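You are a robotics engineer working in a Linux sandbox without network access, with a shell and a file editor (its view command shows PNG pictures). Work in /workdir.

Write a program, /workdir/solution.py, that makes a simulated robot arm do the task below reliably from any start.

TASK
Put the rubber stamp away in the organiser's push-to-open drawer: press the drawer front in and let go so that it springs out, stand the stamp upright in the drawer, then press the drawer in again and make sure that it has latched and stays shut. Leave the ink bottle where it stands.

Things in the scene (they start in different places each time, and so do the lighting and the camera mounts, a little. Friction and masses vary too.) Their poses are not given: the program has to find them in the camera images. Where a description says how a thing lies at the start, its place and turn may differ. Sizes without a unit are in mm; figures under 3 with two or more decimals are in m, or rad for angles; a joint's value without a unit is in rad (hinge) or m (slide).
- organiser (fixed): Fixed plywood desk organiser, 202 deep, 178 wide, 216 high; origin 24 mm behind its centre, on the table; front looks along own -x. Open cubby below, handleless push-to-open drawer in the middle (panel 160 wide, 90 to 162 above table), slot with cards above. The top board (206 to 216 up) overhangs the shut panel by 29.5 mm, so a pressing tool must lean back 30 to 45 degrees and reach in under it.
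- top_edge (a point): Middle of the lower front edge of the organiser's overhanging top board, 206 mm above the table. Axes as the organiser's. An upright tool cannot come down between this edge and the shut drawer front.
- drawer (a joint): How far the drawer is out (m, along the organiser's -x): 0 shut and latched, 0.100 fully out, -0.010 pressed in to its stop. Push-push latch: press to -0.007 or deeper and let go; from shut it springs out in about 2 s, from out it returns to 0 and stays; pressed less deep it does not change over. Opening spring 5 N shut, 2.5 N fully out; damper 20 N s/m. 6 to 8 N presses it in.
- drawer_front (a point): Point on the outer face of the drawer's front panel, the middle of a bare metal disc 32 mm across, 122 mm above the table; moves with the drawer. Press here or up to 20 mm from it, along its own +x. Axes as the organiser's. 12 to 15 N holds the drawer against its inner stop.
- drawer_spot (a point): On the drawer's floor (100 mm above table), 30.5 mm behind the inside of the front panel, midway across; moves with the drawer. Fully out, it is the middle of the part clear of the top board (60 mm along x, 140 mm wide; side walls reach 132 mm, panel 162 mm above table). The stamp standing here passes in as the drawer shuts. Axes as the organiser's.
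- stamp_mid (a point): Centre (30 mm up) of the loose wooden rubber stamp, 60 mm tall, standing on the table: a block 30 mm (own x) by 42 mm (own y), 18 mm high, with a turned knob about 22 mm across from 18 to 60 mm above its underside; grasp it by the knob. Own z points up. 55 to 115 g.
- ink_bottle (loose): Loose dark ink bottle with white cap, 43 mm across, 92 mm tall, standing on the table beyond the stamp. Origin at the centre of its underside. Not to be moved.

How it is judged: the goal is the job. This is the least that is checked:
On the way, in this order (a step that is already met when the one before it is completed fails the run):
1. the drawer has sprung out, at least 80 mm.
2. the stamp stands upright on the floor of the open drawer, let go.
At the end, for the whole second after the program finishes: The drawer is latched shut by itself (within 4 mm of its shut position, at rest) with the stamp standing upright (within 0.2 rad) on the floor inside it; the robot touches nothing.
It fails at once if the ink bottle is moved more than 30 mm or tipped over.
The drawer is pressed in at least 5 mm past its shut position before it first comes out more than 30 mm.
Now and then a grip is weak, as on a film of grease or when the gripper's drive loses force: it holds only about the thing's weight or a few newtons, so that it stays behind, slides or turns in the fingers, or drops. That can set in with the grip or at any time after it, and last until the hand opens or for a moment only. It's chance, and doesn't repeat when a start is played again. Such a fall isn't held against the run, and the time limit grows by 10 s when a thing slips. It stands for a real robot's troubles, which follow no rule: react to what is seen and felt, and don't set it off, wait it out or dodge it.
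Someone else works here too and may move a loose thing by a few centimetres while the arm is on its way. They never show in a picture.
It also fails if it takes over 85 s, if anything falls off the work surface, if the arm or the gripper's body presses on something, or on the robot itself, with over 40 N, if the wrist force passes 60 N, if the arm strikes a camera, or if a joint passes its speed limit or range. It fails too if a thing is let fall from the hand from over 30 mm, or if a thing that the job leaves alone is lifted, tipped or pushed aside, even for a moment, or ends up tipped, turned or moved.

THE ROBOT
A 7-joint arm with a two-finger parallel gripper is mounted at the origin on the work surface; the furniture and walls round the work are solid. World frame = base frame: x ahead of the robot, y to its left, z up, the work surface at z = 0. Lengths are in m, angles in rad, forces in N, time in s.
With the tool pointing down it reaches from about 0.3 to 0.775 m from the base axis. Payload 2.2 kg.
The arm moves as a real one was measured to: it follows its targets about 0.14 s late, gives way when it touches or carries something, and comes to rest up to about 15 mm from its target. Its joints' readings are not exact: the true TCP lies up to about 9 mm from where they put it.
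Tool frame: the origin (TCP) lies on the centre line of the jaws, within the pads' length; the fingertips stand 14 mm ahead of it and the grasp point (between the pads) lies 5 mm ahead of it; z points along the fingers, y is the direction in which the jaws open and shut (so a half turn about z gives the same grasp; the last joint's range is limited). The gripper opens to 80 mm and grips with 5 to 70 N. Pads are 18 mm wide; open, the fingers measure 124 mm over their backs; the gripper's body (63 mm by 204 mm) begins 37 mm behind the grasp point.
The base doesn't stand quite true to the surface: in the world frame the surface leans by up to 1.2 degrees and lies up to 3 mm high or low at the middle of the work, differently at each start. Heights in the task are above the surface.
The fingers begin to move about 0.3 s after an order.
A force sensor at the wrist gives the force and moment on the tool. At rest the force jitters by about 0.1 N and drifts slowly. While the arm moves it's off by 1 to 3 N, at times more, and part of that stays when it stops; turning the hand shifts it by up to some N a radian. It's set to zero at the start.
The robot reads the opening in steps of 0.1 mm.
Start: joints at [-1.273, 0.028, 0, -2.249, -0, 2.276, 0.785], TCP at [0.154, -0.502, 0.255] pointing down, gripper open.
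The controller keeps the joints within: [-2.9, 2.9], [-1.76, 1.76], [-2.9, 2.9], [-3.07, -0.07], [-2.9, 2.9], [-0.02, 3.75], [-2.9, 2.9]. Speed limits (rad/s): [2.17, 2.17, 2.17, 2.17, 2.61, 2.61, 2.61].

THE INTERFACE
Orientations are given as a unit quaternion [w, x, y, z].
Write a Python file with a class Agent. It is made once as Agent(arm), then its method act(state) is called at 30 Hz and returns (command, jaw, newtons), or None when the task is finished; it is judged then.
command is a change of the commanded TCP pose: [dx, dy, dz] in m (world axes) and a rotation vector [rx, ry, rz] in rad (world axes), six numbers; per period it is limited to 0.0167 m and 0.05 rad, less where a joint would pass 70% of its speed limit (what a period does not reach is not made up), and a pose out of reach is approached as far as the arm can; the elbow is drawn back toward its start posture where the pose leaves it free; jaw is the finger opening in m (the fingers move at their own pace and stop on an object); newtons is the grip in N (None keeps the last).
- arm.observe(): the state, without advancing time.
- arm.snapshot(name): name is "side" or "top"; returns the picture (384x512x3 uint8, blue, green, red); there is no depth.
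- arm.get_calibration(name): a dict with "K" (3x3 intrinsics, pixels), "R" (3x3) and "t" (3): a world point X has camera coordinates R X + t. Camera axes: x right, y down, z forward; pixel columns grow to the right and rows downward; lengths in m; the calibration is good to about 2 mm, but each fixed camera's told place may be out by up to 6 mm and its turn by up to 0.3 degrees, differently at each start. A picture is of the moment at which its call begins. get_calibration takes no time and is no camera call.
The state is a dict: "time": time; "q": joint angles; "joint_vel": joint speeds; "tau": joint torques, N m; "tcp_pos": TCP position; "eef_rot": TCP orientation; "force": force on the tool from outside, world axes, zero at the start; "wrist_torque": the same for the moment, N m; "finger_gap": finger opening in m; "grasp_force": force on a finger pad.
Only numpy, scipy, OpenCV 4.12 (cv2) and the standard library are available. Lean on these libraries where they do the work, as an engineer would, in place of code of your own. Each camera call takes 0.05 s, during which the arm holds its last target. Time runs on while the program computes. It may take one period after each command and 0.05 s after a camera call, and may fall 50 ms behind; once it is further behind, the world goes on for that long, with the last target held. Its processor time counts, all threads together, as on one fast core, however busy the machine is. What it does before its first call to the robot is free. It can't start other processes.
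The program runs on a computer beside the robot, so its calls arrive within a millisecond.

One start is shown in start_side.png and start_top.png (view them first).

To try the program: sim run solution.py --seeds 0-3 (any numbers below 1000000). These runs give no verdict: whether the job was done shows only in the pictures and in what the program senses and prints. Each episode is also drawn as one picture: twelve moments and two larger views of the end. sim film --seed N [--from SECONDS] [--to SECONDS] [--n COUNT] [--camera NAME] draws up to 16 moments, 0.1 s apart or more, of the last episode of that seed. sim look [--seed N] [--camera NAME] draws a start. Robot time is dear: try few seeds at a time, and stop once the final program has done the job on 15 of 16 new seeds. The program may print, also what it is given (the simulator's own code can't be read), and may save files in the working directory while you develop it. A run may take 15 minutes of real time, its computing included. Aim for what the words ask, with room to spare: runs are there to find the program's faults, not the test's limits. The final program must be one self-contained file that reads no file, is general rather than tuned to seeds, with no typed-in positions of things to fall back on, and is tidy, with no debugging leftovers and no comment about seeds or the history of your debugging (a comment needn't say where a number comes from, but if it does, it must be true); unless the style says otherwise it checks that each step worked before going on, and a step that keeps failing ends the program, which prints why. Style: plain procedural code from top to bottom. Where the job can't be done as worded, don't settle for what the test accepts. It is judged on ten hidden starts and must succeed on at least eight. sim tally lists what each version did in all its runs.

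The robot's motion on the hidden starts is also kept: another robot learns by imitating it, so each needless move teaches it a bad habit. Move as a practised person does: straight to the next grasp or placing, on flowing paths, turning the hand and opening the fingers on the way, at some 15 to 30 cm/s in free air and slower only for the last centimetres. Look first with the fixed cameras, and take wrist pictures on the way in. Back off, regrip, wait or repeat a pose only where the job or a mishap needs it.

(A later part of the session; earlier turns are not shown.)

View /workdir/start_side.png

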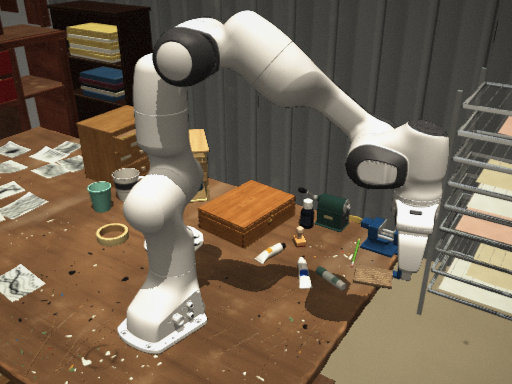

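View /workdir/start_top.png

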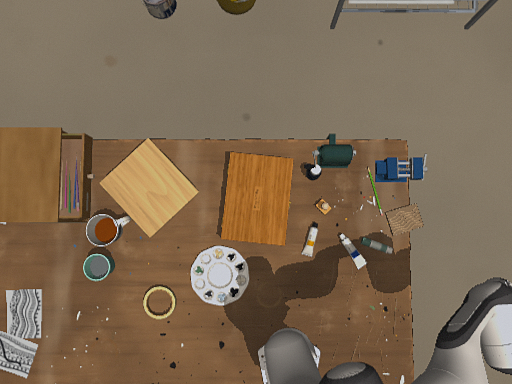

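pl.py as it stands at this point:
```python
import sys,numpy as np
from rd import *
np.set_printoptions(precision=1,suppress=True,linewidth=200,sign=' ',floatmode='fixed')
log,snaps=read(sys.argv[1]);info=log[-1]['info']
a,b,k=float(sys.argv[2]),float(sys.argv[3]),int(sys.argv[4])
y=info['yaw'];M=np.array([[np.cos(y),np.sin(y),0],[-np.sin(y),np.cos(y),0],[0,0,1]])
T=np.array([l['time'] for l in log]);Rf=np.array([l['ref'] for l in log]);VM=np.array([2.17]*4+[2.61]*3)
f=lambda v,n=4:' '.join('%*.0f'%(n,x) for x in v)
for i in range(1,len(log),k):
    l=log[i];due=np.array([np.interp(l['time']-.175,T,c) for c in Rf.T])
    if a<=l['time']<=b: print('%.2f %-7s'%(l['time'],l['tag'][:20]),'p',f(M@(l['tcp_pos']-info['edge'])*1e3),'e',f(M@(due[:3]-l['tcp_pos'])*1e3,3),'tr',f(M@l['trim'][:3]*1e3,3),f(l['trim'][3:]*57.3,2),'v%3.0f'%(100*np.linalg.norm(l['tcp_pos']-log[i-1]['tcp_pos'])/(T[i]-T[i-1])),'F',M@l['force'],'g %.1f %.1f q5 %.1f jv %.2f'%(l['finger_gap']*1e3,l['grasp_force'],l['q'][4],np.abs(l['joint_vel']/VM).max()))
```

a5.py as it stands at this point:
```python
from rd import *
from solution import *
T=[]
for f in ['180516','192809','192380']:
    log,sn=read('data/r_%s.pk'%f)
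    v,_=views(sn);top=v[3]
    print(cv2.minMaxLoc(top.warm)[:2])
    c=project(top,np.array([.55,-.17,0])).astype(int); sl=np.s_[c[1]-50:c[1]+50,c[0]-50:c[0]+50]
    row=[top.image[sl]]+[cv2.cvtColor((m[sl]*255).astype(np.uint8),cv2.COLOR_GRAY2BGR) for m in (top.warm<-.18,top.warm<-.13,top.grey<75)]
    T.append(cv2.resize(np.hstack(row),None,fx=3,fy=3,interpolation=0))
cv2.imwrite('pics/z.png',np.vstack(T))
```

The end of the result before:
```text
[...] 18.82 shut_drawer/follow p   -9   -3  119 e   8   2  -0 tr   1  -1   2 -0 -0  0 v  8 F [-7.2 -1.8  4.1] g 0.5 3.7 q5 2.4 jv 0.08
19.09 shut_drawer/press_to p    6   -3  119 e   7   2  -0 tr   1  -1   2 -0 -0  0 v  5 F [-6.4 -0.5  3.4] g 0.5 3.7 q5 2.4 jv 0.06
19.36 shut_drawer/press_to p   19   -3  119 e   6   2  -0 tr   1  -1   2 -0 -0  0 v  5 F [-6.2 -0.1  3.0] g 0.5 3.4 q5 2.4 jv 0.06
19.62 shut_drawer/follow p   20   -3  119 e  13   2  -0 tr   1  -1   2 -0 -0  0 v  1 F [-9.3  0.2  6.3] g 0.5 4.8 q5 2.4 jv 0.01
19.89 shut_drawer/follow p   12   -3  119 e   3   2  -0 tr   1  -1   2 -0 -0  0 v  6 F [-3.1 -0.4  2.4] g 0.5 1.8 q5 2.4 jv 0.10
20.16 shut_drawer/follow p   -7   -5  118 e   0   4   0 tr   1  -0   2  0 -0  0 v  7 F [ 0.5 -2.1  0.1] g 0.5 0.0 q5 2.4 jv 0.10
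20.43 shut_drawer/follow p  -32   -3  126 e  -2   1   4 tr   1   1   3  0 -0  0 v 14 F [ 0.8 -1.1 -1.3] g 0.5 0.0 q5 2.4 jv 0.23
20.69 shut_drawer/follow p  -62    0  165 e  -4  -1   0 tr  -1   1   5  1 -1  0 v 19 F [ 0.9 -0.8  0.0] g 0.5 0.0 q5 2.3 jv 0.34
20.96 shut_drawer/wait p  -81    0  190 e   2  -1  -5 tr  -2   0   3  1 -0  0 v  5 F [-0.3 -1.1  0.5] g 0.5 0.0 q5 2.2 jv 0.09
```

```bash
cd /workdir && cat > hack3.py <<'E'

# development only: the first opening press and the first shutting press are too shallow
_pts=press_to_stop
def press_to_stop(robot, organiser, push):
    robot.n=getattr(robot,'n',0)+1
    if robot.n not in (1,3): return (yield from _pts(robot, organiser, push))
    robot.touching=True
    yield from follow(robot, route(robot, [press_pose(organiser, PANEL_SHUT+0.002)], SLOW))
    yield from wait(robot,.3)
    return (place_in(organiser, PANEL_STOP, 0) - tool_point(robot, TIP_CORNER)) @ organiser.inward
E
cat solution.py hack3.py wrap.py > dev.py && sim run dev.py --seeds 9
(cat solution.py; echo 'WHERE=(.45,.04,.135);YAW=1.0;LEAN=1.6'; cat hack2.py wrap.py) > dev.py && sim run dev.py --seeds 17
```

```text
seed 9: ran (31.28 s, 0.28 s of it while the program computed)
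  peaks (forces smoothed over 0.04 s; joint_speed as a share of its limit): {'wrist_N': 16.97, 'joint_speed': 0.57}; upsets: ['stamp was moved 22 mm at 7.6 s']
  printed:
    log /workdir/data/r_193126.pk
    short 0.011595415763133273 travel 0.0 [ 0.5285 -0.0765 -0.006 ] [ 0.0057 -0.0026 -0.0044]
    The drawer has not come out.
    short 0.001576992083360595 travel 0.0975 [ 0.5285 -0.0765 -0.006 ] [ 0.0067 -0.0017 -0.0049]
    held [ 0.4897 -0.1732 -0.006 ] yaw 0.01 lean 0.52 room 0.016 half 0.026 0.021279000000000003 [ 0.0052 -0.0013  0.0006]
    placed 0.8955144297081865 [0.0014 0.0018 0.1   ]
    The drawer has not latched; pressing again.
    The stamp is put away and the drawer has latched.
seed 9 drawn, picture: /workdir/pics/film_41_9.png
1 run
seed 17: ran (41.18 s, 1.78 s of it while the program computed)
  peaks (forces smoothed over 0.04 s; joint_speed as a share of its limit): {'wrist_N': 18.85, 'joint_speed': 0.59}
  printed:
    log /workdir/data/r_180822.pk
    short 0.0007252308408348191 travel 0.0975 [ 0.5331 -0.1929 -0.0038] [-0.0052 -0.0007  0.0001]
    held [ 0.4231 -0.1449 -0.0038] yaw 0.28 lean 0.21 room 0.035 half 0.016 0.021033000000000003 [ 0.0022  0.     -0.0011]
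    [0.4687 0.0672 0.0872] 4.160595672525822 [-0.9962  0.     -0.0872] 0.9404872126274044
    held [0.5141 0.2947 0.219 ] yaw 1.74 lean 0.21 room 1.000 half 0.015 0.021033000000000003 [ 0.0004 -0.0025 -0.0025]
    placed 0.7107833089460455 [ 0.0017 -0.0043  0.1   ]
    The stamp is put away and the drawer has latched.
seed 17 drawn, picture: /workdir/pics/film_42_17.png
1 run
```

```bash
cd /workdir && sim film --seed 9 --from 19 --to 31.3 --n 16 --camera top; python3 pl.py 193126 20 32 7 | cut -c1-170
```

```text
picture: /workdir/pics/part_1_9.png
20.15 stand_in_drawer/set_ p -214 -203  200 e  -3  -2   1 tr  -3  -0   3  0 -0 -0 v 23 F [ 1.0  1.1 -0.8] g 21.0 30.0 q5 0.2 jv 0.11
20.38 stand_in_drawer/set_ p -169 -175  214 e  -0  -1  -0 tr  -3  -1   3  0 -0 -0 v 24 F [ 0.7  2.1 -0.7] g 21.0 30.0 q5 0.2 jv 0.10
20.62 stand_in_drawer/set_ p -123 -143  227 e   1  -1  -0 tr  -3  -1   3  0 -0 -0 v 25 F [ 0.8  1.1 -1.3] g 21.0 30.0 q5 0.2 jv 0.10
20.85 stand_in_drawer/set_ p  -78 -108  238 e  -0  -0   2 tr  -3  -1   3  0 -0 -0 v 25 F [ 1.8  1.6 -1.2] g 21.0 30.0 q5 0.3 jv 0.15
21.08 stand_in_drawer/set_ p  -41  -64  247 e  -2   0   1 tr  -3  -2   4 -0 -0 -0 v 24 F [ 1.2  1.3  0.7] g 21.0 30.0 q5 0.4 jv 0.33
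21.32 stand_in_drawer/set_ p  -29  -23  245 e  -1  -1   0 tr  -4  -2   4 -0 -0 -0 v 15 F [-0.6  2.3 -0.9] g 21.0 30.0 q5 0.7 jv 0.40
21.55 stand_in_drawer/set_ p  -29   -4  223 e   4  -1  -0 tr  -3  -2   5 -0 -0 -0 v 13 F [-0.4  2.8 -0.5] g 21.0 30.0 q5 0.9 jv 0.37
21.78 stand_in_drawer/set_ p  -30   -4  188 e   4   1   2 tr  -1  -2   4 -0 -0 -0 v 14 F [ 0.1  1.7 -1.2] g 21.0 30.0 q5 1.1 jv 0.25
22.02 stand_in_drawer/set_ p  -24   -5  168 e  -1   1   7 tr  -0  -2   5 -0 -0 -0 v  5 F [-0.1  1.9 -0.9] g 21.0 30.0 q5 1.2 jv 0.10
22.25 stand_in_drawer/set_ p  -24   -5  161 e  -1   1   5 tr  -0  -2   5 -0 -0 -0 v  3 F [-0.2  2.3 -0.8] g 21.0 30.0 q5 1.2 jv 0.11
22.48 stand_in_drawer/set_ p  -25   -5  153 e  -1   1   3 tr  -0  -2   5 -0 -0 -0 v  4 F [-0.4  1.6 -0.5] g 21.0 30.0 q5 1.3 jv 0.12
22.72 stand_in_drawer/set_ p  -23   -5  152 e  -2   1  -4 tr  -0  -2   5 -0 -0 -0 v  0 F [-2.8  3.0  4.7] g 21.0 30.0 q5 1.4 jv 0.01
22.95 stand_in_drawer/set_ p  -23   -5  151 e  -2   1  -2 tr  -0  -2   5 -0 -0 -0 v  2 F [-0.1  2.4 -0.1] g 30.4 0.1 q5 1.4 jv 0.03
23.18 stand_in_drawer/foll p  -23   -5  149 e  -2   1   1 tr  -1  -2   5 -0 -0 -0 v  2 F [-0.7  2.1 -0.5] g 45.6 0.0 q5 1.4 jv 0.07
23.42 stand_in_drawer/foll p  -23  -10  171 e  -4   6   1 tr  -3   0   6  0 -0 -0 v 16 F [-0.2  1.2 -0.7] g 46.0 0.0 q5 1.2 jv 0.40
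23.65 stand_in_drawer/foll p  -40   -7  209 e  -3   3  -3 tr  -5   2   5  0 -0 -0 v 18 F [ 0.4  1.7  1.1] g 46.0 0.0 q5 1.0 jv 0.31
23.88 stand_in_drawer/foll p  -82    1  216 e   0  -0  -3 tr  -5   3   3  0 -0 -0 v 20 F [ 0.4  2.3  0.5] g 39.9 0.0 q5 0.8 jv 0.23
24.12 stand_in_drawer/foll p -118    7  192 e   6  -1  -1 tr  -3   3   3 -0  0  0 v 17 F [-1.9  2.8  0.1] g 17.0 0.0 q5 0.9 jv 0.47
24.35 stand_in_drawer/foll p -124   10  162 e   5  -3  -0 tr  -1   2   2 -0 -0  0 v 13 F [-0.5  1.1 -0.1] g 0.5 0.0 q5 1.3 jv 0.56
24.58 stand_in_drawer/foll p -119    9  136 e   1  -2   2 tr   0   1   3 -0 -0  0 v 10 F [ 0.3  1.8 -0.7] g 0.5 0.0 q5 1.6 jv 0.51
24.87 shut_drawer/follow p -105    5  122 e   1   3   5 tr   0   1   3 -0 -0  0 v  7 F [ 0.2  1.8 -0.7] g 0.5 0.0 q5 1.8 jv 0.14
25.10 shut_drawer/follow p  -87    6  122 e   1   2   4 tr   0   1   3 -0 -0  0 v  5 F [-4.1  2.4  2.0] g 0.5 1.9 q5 1.9 jv 0.13
25.33 shut_drawer/follow p  -72    6  121 e   6   1   4 tr   0   1   3 -0 -0  0 v  7 F [-5.3  2.3  1.1] g 0.5 2.3 q5 1.9 jv 0.12
25.57 shut_drawer/follow p  -54    6  121 e   8   1   4 tr   0   1   3 -0 -0  0 v  8 F [-6.0  2.9  1.3] g 0.5 2.7 q5 2.0 jv 0.11
25.80 shut_drawer/follow p  -35    7  120 e   9   1   4 tr   0   1   3 -0 -0  0 v  8 F [-7.2  2.8  1.4] g 0.5 3.2 q5 2.1 jv 0.09
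26.03 shut_drawer/follow p  -16    7  119 e  10   1   4 tr   0   1   3 -0 -0  0 v  8 F [-7.3  3.2  2.3] g 0.5 3.6 q5 2.1 jv 0.09
26.27 shut_drawer/press_to p   -1    7  118 e  10   1   4 tr   0   1   3 -0 -0  0 v  5 F [-6.7  3.1  2.3] g 0.5 3.5 q5 2.2 jv 0.06
26.50 shut_drawer/follow p    4    7  118 e   7   1   5 tr   0   1   3 -0 -0  0 v  1 F [-6.4  3.3  2.6] g 0.5 3.2 q5 2.2 jv 0.03
26.73 shut_drawer/follow p    3    7  118 e   6   1   5 tr   0   1   3 -0 -0  0 v  3 F [-3.3  3.8  1.0] g 0.5 1.8 q5 2.2 jv 0.06
26.97 shut_drawer/follow p  -15    6  118 e   4   1   4 tr   0   1   3 -0 -0  0 v  9 F [-2.3  3.2  0.3] g 0.5 1.1 q5 2.2 jv 0.13
27.20 shut_drawer/follow p  -33    6  119 e   3   1   4 tr   0   1   3 -0 -0  0 v  4 F [-6.0  3.6  0.6] g 0.5 2.0 q5 2.2 jv 0.02
27.43 shut_drawer/follow p  -25    7  119 e  12   1   4 tr   0   1   3 -0 -0  0 v  7 F [-7.9  2.7  0.1] g 0.5 3.5 q5 2.2 jv 0.11
27.67 shut_drawer/press_to p   -4    7  118 e  12   1   4 tr   0   1   3 -0 -0  0 v  8 F [-7.7  2.8  2.2] g 0.5 3.9 q5 2.2 jv 0.11
27.90 shut_drawer/press_to p    9    7  118 e   9   1   5 tr   0   1   3 -0 -0  0 v  5 F [-7.6  2.8  1.3] g 0.5 3.4 q5 2.2 jv 0.06
28.13 shut_drawer/press_to p   19    7  117 e   9   1   5 tr   0   1   3 -0 -0  0 v  1 F [-15.4   4.7   8.2] g 0.5 7.6 q5 2.1 jv 0.04
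28.37 shut_drawer/follow p   18    7  118 e  15   1   5 tr   0   1   3 -0 -0  0 v  1 F [-9.6  4.3  4.0] g 0.5 4.8 q5 2.1 jv 0.03
28.60 shut_drawer/follow p   13    7  118 e   7   1   5 tr   0   1   3 -0 -0  0 v  5 F [-2.9  3.4  0.5] g 0.5 1.7 q5 2.1 jv 0.09
28.83 shut_drawer/follow p   -2    4  120 e   3   3   2 tr   0   1   3 -0 -0  0 v  7 F [-0.6  2.1  0.3] g 0.5 0.0 q5 2.2 jv 0.09
29.07 shut_drawer/follow p  -20    4  123 e   1   3   0 tr   1   2   3  0 -0  0 v  9 F [-0.4  2.0  0.0] g 0.5 0.0 q5 2.2 jv 0.13
29.30 shut_drawer/follow p  -45    6  142 e  -4   1   5 tr  -0   3   4  0 -0  0 v 18 F [-1.2  1.4 -0.9] g 0.5 0.0 q5 2.1 jv 0.29
29.53 shut_drawer/follow p  -68    7  179 e  -3   0  -3 tr  -2   3   5  1 -0  0 v 16 F [-0.9  1.8  0.8] g 0.5 0.0 q5 1.9 jv 0.26
29.77 shut_drawer/wait p  -81   12  194 e   2  -5  -5 tr  -2   2   2  0 -0  0 v  3 F [-0.8  2.1  0.9] g 0.5 0.0 q5 1.8 jv 0.05
```

View /workdir/pics/part_1_9.png

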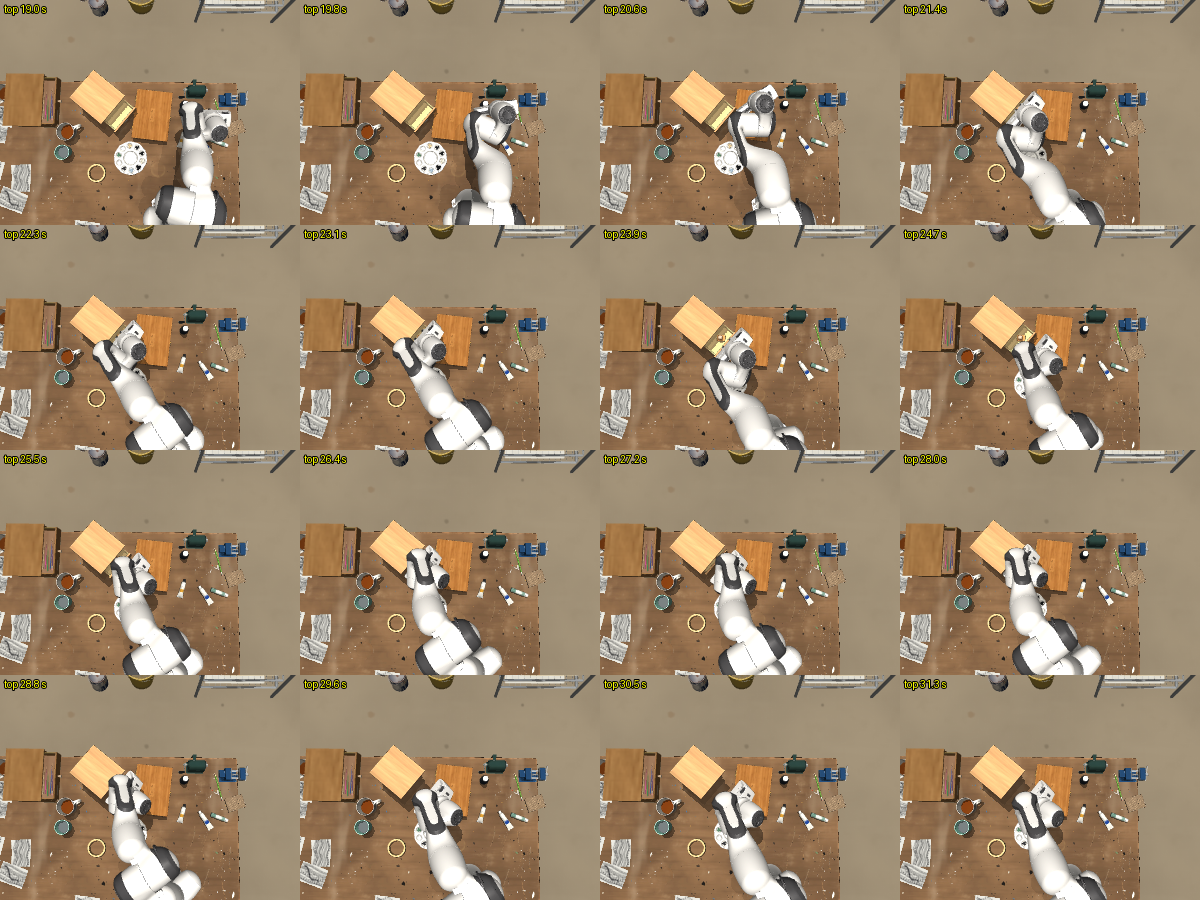

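```bash
cd /workdir && cp solution.py dev_src.py && grep -v '#DBG' dev_src.py > solution.py && python3 - <<'E'
import ast,re
s=open('solution.py').read();t=ast.parse(s)
names=[n.name for n in t.body if isinstance(n,(ast.FunctionDef,ast.ClassDef))]
for n in t.body:
    if isinstance(n,ast.Assign): names+=[x.id for x in ast.walk(n.targets[0]) if isinstance(x,ast.Name)]
    if isinstance(n,(ast.Import,ast.ImportFrom)): names+=[a.asname or a.name for a in n.names]
print('unused',[n for n in names if len(re.findall(r'\b'+n+r'\b',s))<2])
print([i for i,l in enumerate(s.split('\n')) if len(l)>120], re.findall(r'(?i)seed|dbg|debug|open\(',s))
E
sed -n '/^def find_obstacles/,/^def drawer_travel/p;/^def wrist_tilt/,/^def reach_shut/p;/^def stand_in_drawer/,/^def stand_up/p' solution.py; sim run solution.py --seeds 100-103
```

```text
unused ['Agent']
[] []
def find_obstacles(views, stamp, bottle, organiser):
    """Places near the stamp that are taken up: by things as tall as the hand's body comes down, and by lower ones."""
    def marked(view, mask, height):
        return sample(despeckled(mask), project(view, places + height * UP)) > 0

    top, side = views
    places = grid_around(stamp.base * (1, 1, 0), 0.18, 0.004)
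    depth, left = (places - organiser.edge) @ organiser.inward, (places - organiser.edge) @ organiser.left
    tall = (depth > PANEL_OUT) & (np.abs(left) < BOARD_WIDTH / 2)
    if perched(stamp):
        return SimpleNamespace(tall=places[tall], low=places[:0], bumped=[])
    low = marked(top, top.warm > 0.13, 0.07) & (np.linalg.norm((places - stamp.base)[:, :2], axis=1) > 0.035)
    dark = ((top.warm < -0.08) & (top.grey < 75)).astype(np.uint8)
    if bottle is not None:  # Its slanting outline from above would overstate it; its footprint is used instead.
        ring = np.array([(BOTTLE_RADIUS + 0.006) * heading(a) for a in np.arange(12) * np.pi / 6])
        outline = project(top, bottle + np.vstack([ring, 0.7 * ring + BOTTLE_HEIGHT * UP]))
        cv2.fillConvexPoly(dark, cv2.convexHull(np.round(outline).astype(np.int32)), 0)
        off_bottle = np.linalg.norm((places - bottle)[:, :2], axis=1)
        tall |= off_bottle < BOTTLE_CAP_RADIUS + 0.003
        low |= off_bottle < BOTTLE_RADIUS + 0.002
    for height in (0.08, 0.11):
        tall |= marked(top, dark, height) & marked(side, (side.warm < -0.18) | (side.grey < 45), height)
    return SimpleNamespace(tall=places[tall], low=places[low], bumped=[])


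def drawer_travel(top, first_top, organiser):
def wrist_tilt(organiser):
    """A hand that leans straight towards the base has its wrist stretched and near a singularity;
    a little sideways tilt keeps it away from there."""
    off_radial = organiser.yaw - azimuth(organiser.edge)
    return np.sign(off_radial) * np.clip(0.7 * (np.radians(25) - abs(off_radial)), 0, np.radians(9))


def press_pose(organiser, depth, height=PRESS_HEIGHT, lean=PRESS_LEAN):
    """The shut fingertips at `depth`."""
    return pose_with(TIP_CORNER, place_in(organiser, depth, height), organiser.yaw, lean, wrist_tilt(organiser))


def reach_shut_panel(robot, organiser):
def stand_in_drawer(robot, stamp, hold, obstacles, organiser):
    """Carry the held stamp over, set it on the drawer's floor and come round to the front of the panel.
    True if it is then seen standing there."""
    def over(height):
        place = place_in(organiser, past_knob, height + GRASP_HEIGHT) + spot
        return pose_with(GRASP_POINT, place, organiser.yaw, hold.lean)

    # Midway between the panel and the top board, and a little to the side on which the top camera sees in.
    spot = (SPOT_DEPTH + (half_depth(stamp, hold.yaw) - 0.015) / 2) * organiser.inward - 0.012 * organiser.left
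    past_knob = (robot.state["tcp_pos"] - grasp_pose(robot, stamp, hold)[:3]) @ heading(hold.yaw)
    aside = straightened(shifted(over(0.19), -0.10 * organiser.left - 0.02 * organiser.inward))
    above = np.r_[over(0.19)[:5], wrist_tilt(organiser) if hold.lean > GRASP_LEANS[0] else 0.0]
    # Carry it no higher than need be: over the low clutter, and over the bottle only if that is in the way.
    way = (aside - robot.pose)[:3] * (1, 1, 0)
    blocked = clearance(obstacles.tall, stamp.base, azimuth(way), 0.0, 0.15, 0.0) < 0.045
    lift = 0.05 if perched(stamp) else 0.13 if blocked else 0.11
    lifted = straightened(shifted(robot.pose, lift * UP))
    onward = lifted + (aside - lifted) * ((1, 1, 0, 1, 1, 1) if lifted[2] > aside[2] else (0.3, 0.3, 0, 0.3, 0.3, 0.3))
    poses = [shifted(robot.pose, 0.7 * lift * UP), lifted, onward, aside, above, over(0.165),
             over(DRAWER_FLOOR + 0.015)]
    if not (yield from set_down(robot, poses)):
        return False

    clear = over(DRAWER_FLOOR + 0.04)
    poses = [clear, shifted(clear, 0.015 * UP - 0.03 * organiser.inward)] + way_to_open_panel(organiser)
    path = route(robot, poses, 0.2, SLOW)
    yield from follow(robot, path, lambda: robot.pose[2] > clear[2])
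    robot.jaw = 0.0
    yield from follow(robot, path)
    middle = organiser.edge + spot + (DRAWER_FLOOR + 0.025) * UP
    placed = fit_stamp([look(robot, "top")], middle, 0.0, [(STANDING, stamp.yaw - hold.yaw + organiser.yaw)])
    if placed.match < GOOD_MATCH:
        print("The stamp is not seen standing in the drawer.")
    return placed.match >= GOOD_MATCH


def stand_up(robot, stamp, hold, organiser):
seed 100: ran (21.88 s, 0.15 s of it while the program computed)
  peaks (forces smoothed over 0.04 s; joint_speed as a share of its limit): {'wrist_N': 17.73, 'joint_speed': 0.58}
  printed:
    The stamp is put away and the drawer has latched.
seed 101: ran (20.69 s, 0.12 s of it while the program computed)
  peaks (forces smoothed over 0.04 s; joint_speed as a share of its limit): {'wrist_N': 18.09, 'joint_speed': 0.56}
  printed:
    The stamp is put away and the drawer has latched.
seed 102: ran (21.02 s, 0.29 s of it while the program computed)
  peaks (forces smoothed over 0.04 s; joint_speed as a share of its limit): {'wrist_N': 16.72, 'joint_speed': 0.57}; upsets: ['stamp was moved 26 mm at 2.2 s']
  printed:
    The stamp is put away and the drawer has latched.
seed 103: ran (21.03 s, 0.3 s of it while the program computed)
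  peaks (forces smoothed over 0.04 s; joint_speed as a share of its limit): {'wrist_N': 17.57, 'joint_speed': 0.58}; upsets: ['stamp was moved 18 mm at 2.3 s']
  printed:
    The stamp is put away and the drawer has latched.
seed 100 drawn, picture: /workdir/pics/film_46_100.png
seed 101 drawn, picture: /workdir/pics/film_46_101.png
seed 102 drawn, picture: /workdir/pics/film_46_102.png
seed 103 drawn, picture: /workdir/pics/film_46_103.png
4 run
```

View /workdir/pics/film_46_102.png

```bash
cd /workdir && sim run solution.py --seeds 104-107
```

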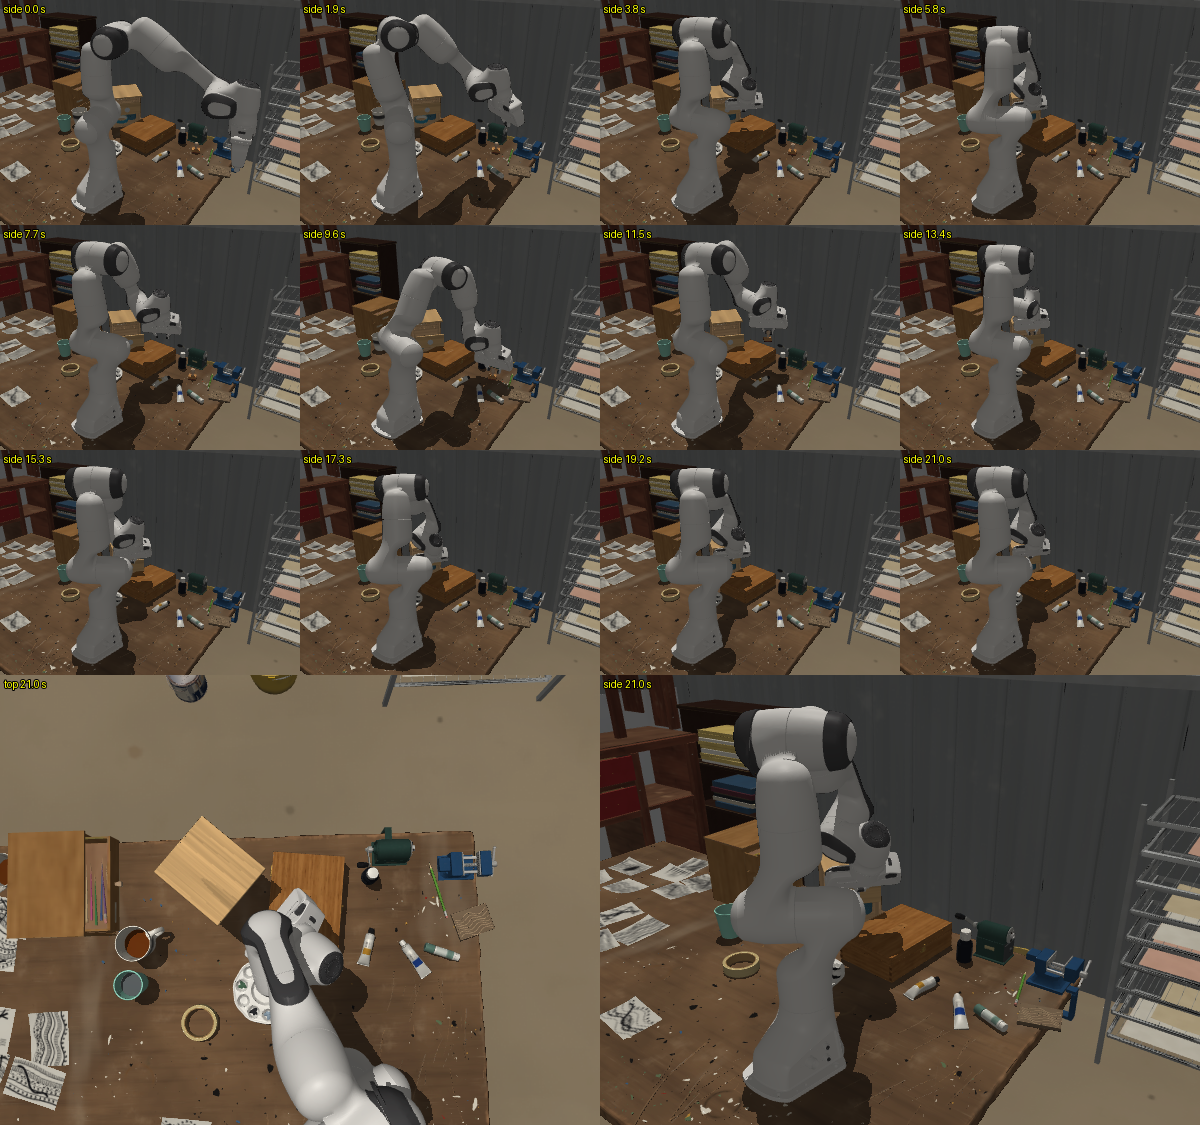

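```text
seed 104: ran (20.92 s, 0.16 s of it while the program computed)
  peaks (forces smoothed over 0.04 s; joint_speed as a share of its limit): {'wrist_N': 17.73, 'joint_speed': 0.58}
  printed:
    The stamp is put away and the drawer has latched.
seed 105: ran (20.8 s, 0.23 s of it while the program computed)
  peaks (forces smoothed over 0.04 s; joint_speed as a share of its limit): {'wrist_N': 15.56, 'joint_speed': 0.56}; upsets: ['stamp was moved 29 mm at 7.7 s']
  printed:
    The stamp has been moved.
    The stamp is put away and the drawer has latched.
seed 106: ran (20.63 s, 0.13 s of it while the program computed)
  peaks (forces smoothed over 0.04 s; joint_speed as a share of its limit): {'wrist_N': 17.02, 'joint_speed': 0.57}
  printed:
    The stamp is put away and the drawer has latched.
seed 107: ran (21.67 s, 0.17 s of it while the program computed)
  peaks (forces smoothed over 0.04 s; joint_speed as a share of its limit): {'wrist_N': 15.54, 'joint_speed': 0.57}
  printed:
    The stamp is put away and the drawer has latched.
seed 104 drawn, picture: /workdir/pics/film_50_104.png
seed 105 drawn, picture: /workdir/pics/film_50_105.png
seed 106 drawn, picture: /workdir/pics/film_50_106.png
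seed 107 drawn, picture: /workdir/pics/film_50_107.png
4 run
```

```bash
cd /workdir && sim run solution.py --seeds 108-111
```

```text
seed 108: ran (20.41 s, 0.24 s of it while the program computed)
  peaks (forces smoothed over 0.04 s; joint_speed as a share of its limit): {'wrist_N': 17.67, 'joint_speed': 0.58}; upsets: ['stamp was moved 27 mm at 2.2 s']
  printed:
    The stamp is put away and the drawer has latched.
seed 109: ran (22.16 s, 0.19 s of it while the program computed)
  peaks (forces smoothed over 0.04 s; joint_speed as a share of its limit): {'wrist_N': 22.66, 'joint_speed': 0.67}
  printed:
    The stamp is put away and the drawer has latched.
seed 110: ran (20.17 s, 0.14 s of it while the program computed)
  peaks (forces smoothed over 0.04 s; joint_speed as a share of its limit): {'wrist_N': 17.41, 'joint_speed': 0.57}
  printed:
    The stamp is put away and the drawer has latched.
seed 111: ran (21.53 s, 0.17 s of it while the program computed)
  peaks (forces smoothed over 0.04 s; joint_speed as a share of its limit): {'wrist_N': 15.44, 'joint_speed': 0.57}
  printed:
    The stamp is put away and the drawer has latched.
seed 108 drawn, picture: /workdir/pics/film_54_108.png
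seed 109 drawn, picture: /workdir/pics/film_54_109.png
seed 110 drawn, picture: /workdir/pics/film_54_110.png
seed 111 drawn, picture: /workdir/pics/film_54_111.png
4 run
```

```bash
cd /workdir && sim run solution.py --seeds 112-115; sim film --seed 109 --from 8 --to 22 --n 16 --camera top
```

```text
seed 112: ran (20.69 s, 0.16 s of it while the program computed)
  peaks (forces smoothed over 0.04 s; joint_speed as a share of its limit): {'wrist_N': 18.53, 'joint_speed': 0.58}
  printed:
    The stamp is put away and the drawer has latched.
seed 113: ran (20.78 s, 0.15 s of it while the program computed)
  peaks (forces smoothed over 0.04 s; joint_speed as a share of its limit): {'wrist_N': 17.42, 'joint_speed': 0.58}
  printed:
    The stamp is put away and the drawer has latched.
seed 114: ran (22.53 s, 0.17 s of it while the program computed)
  peaks (forces smoothed over 0.04 s; joint_speed as a share of its limit): {'wrist_N': 16.1, 'joint_speed': 0.56}
  printed:
    The stamp is put away and the drawer has latched.
seed 115: ran (21.74 s, 0.14 s of it while the program computed)
  peaks (forces smoothed over 0.04 s; joint_speed as a share of its limit): {'wrist_N': 17.17, 'joint_speed': 0.57}
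  printed:
    The stamp is put away and the drawer has latched.
seed 112 drawn, picture: /workdir/pics/film_58_112.png
seed 113 drawn, picture: /workdir/pics/film_58_113.png
seed 114 drawn, picture: /workdir/pics/film_58_114.png
seed 115 drawn, picture: /workdir/pics/film_58_115.png
4 run
picture: /workdir/pics/part_2_109.png
```

View /workdir/pics/part_2_109.png

```bash
cd /workdir && python3 - <<'E'
import cv2,glob,numpy as np
T=[]
for s in range(100,116):
    im=cv2.imread(glob.glob('pics/film_*_%d.png'%s)[0])[675+120:675+330,130:530].copy()
    cv2.putText(im,str(s),(4,16),0,.6,(0,255,255),2);T.append(im)
cv2.imwrite('pics/z.png',np.vstack([np.hstack(T[i:i+4]) for i in range(0,16,4)]))
E
sim tally | tail -8
```

View /workdir/pics/z.png

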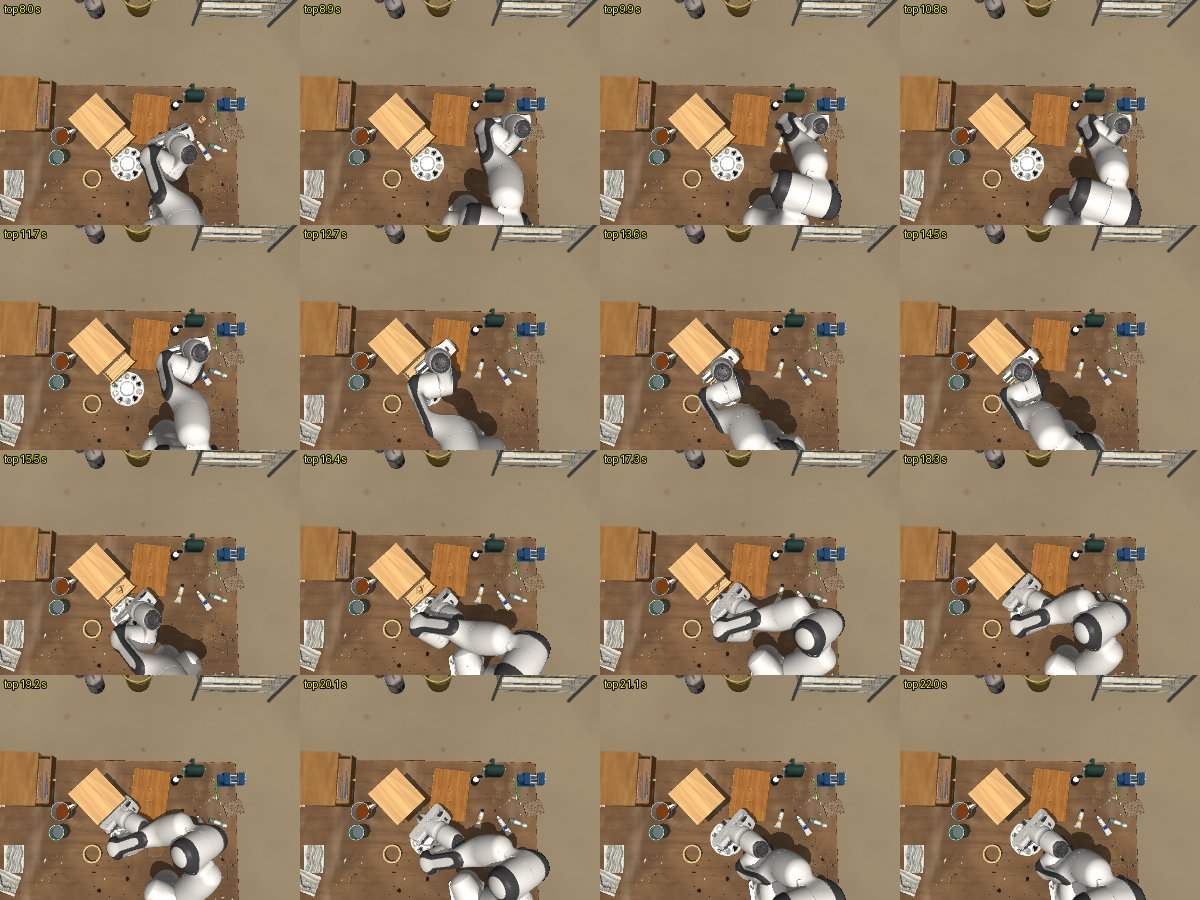

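```text
version 13, dev.py: 1 runs, on seeds 17; peak wrist force 18 N, highest fall 16 mm, largest shift of a thing to be left alone 0 mm
version 14, dev.py: 1 runs, on seeds 18; peak wrist force 35 N, highest fall 0 mm, largest shift of a thing to be left alone 0 mm
version 15, dev.py: 1 runs, on seeds 17; peak wrist force 5 N, highest fall 0 mm, largest shift of a thing to be left alone 0 mm
version 16, dev.py: 3 runs, on seeds 7,10,18; peak wrist force 24 N, highest fall 0 mm, largest shift of a thing to be left alone 0 mm
version 17, dev.py: 1 runs, on seeds 18; peak wrist force 20 N, highest fall 0 mm, largest shift of a thing to be left alone 0 mm
version 18, dev.py: 1 runs, on seeds 9; peak wrist force 17 N, highest fall 0 mm, largest shift of a thing to be left alone 0 mm
version 19, dev.py: 1 runs, on seeds 17; peak wrist force 19 N, highest fall 12 mm, largest shift of a thing to be left alone 0 mm
version 20, solution.py as it stands: 16 runs, on seeds 100-115; peak wrist force 23 N, highest fall 0 mm, largest shift of a thing to be left alone 0 mm
```

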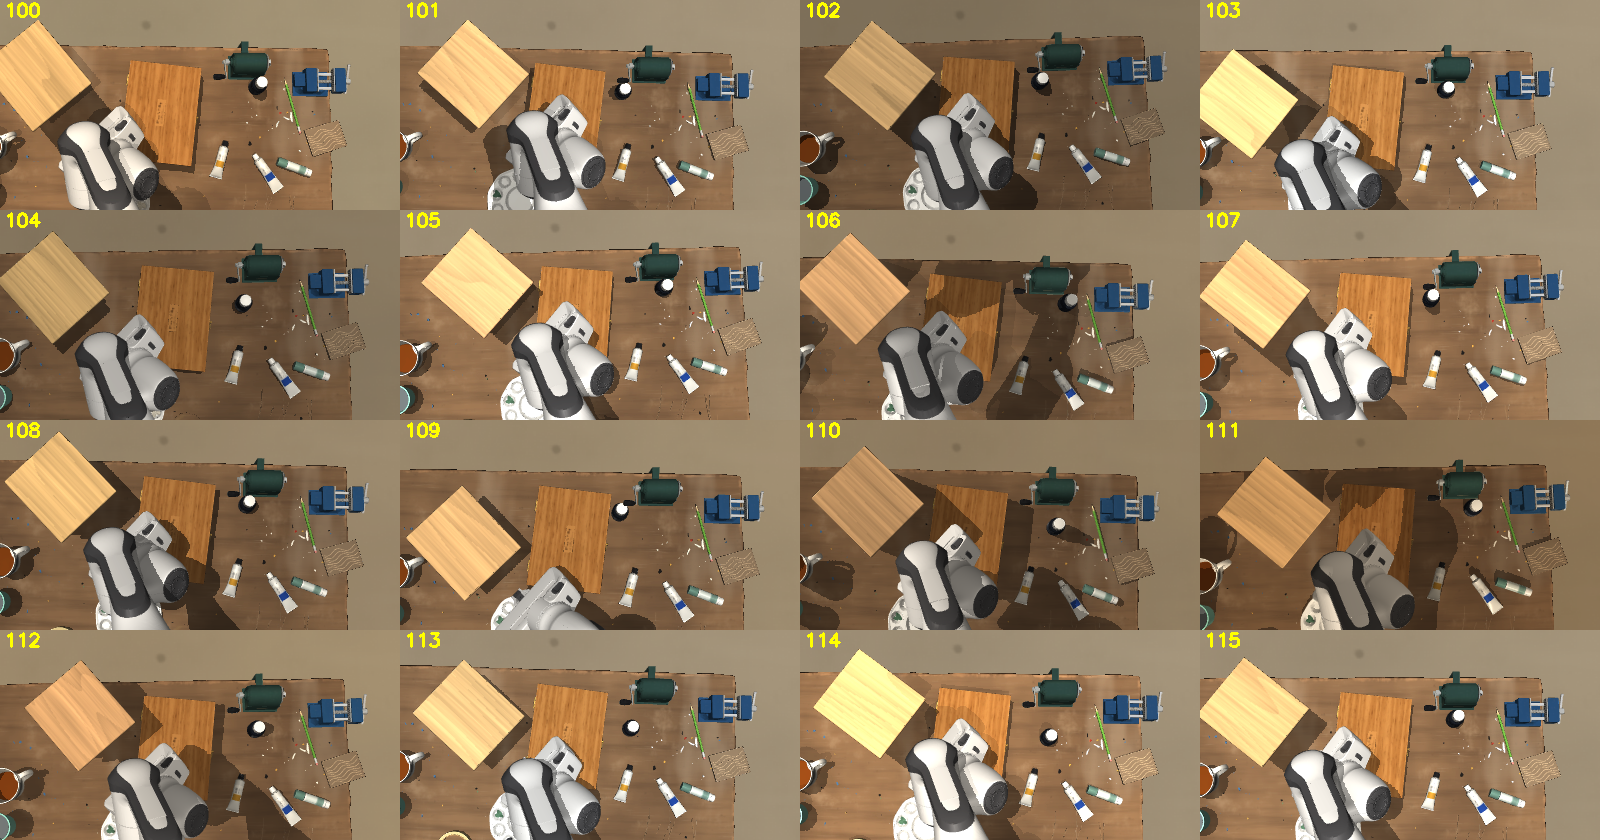

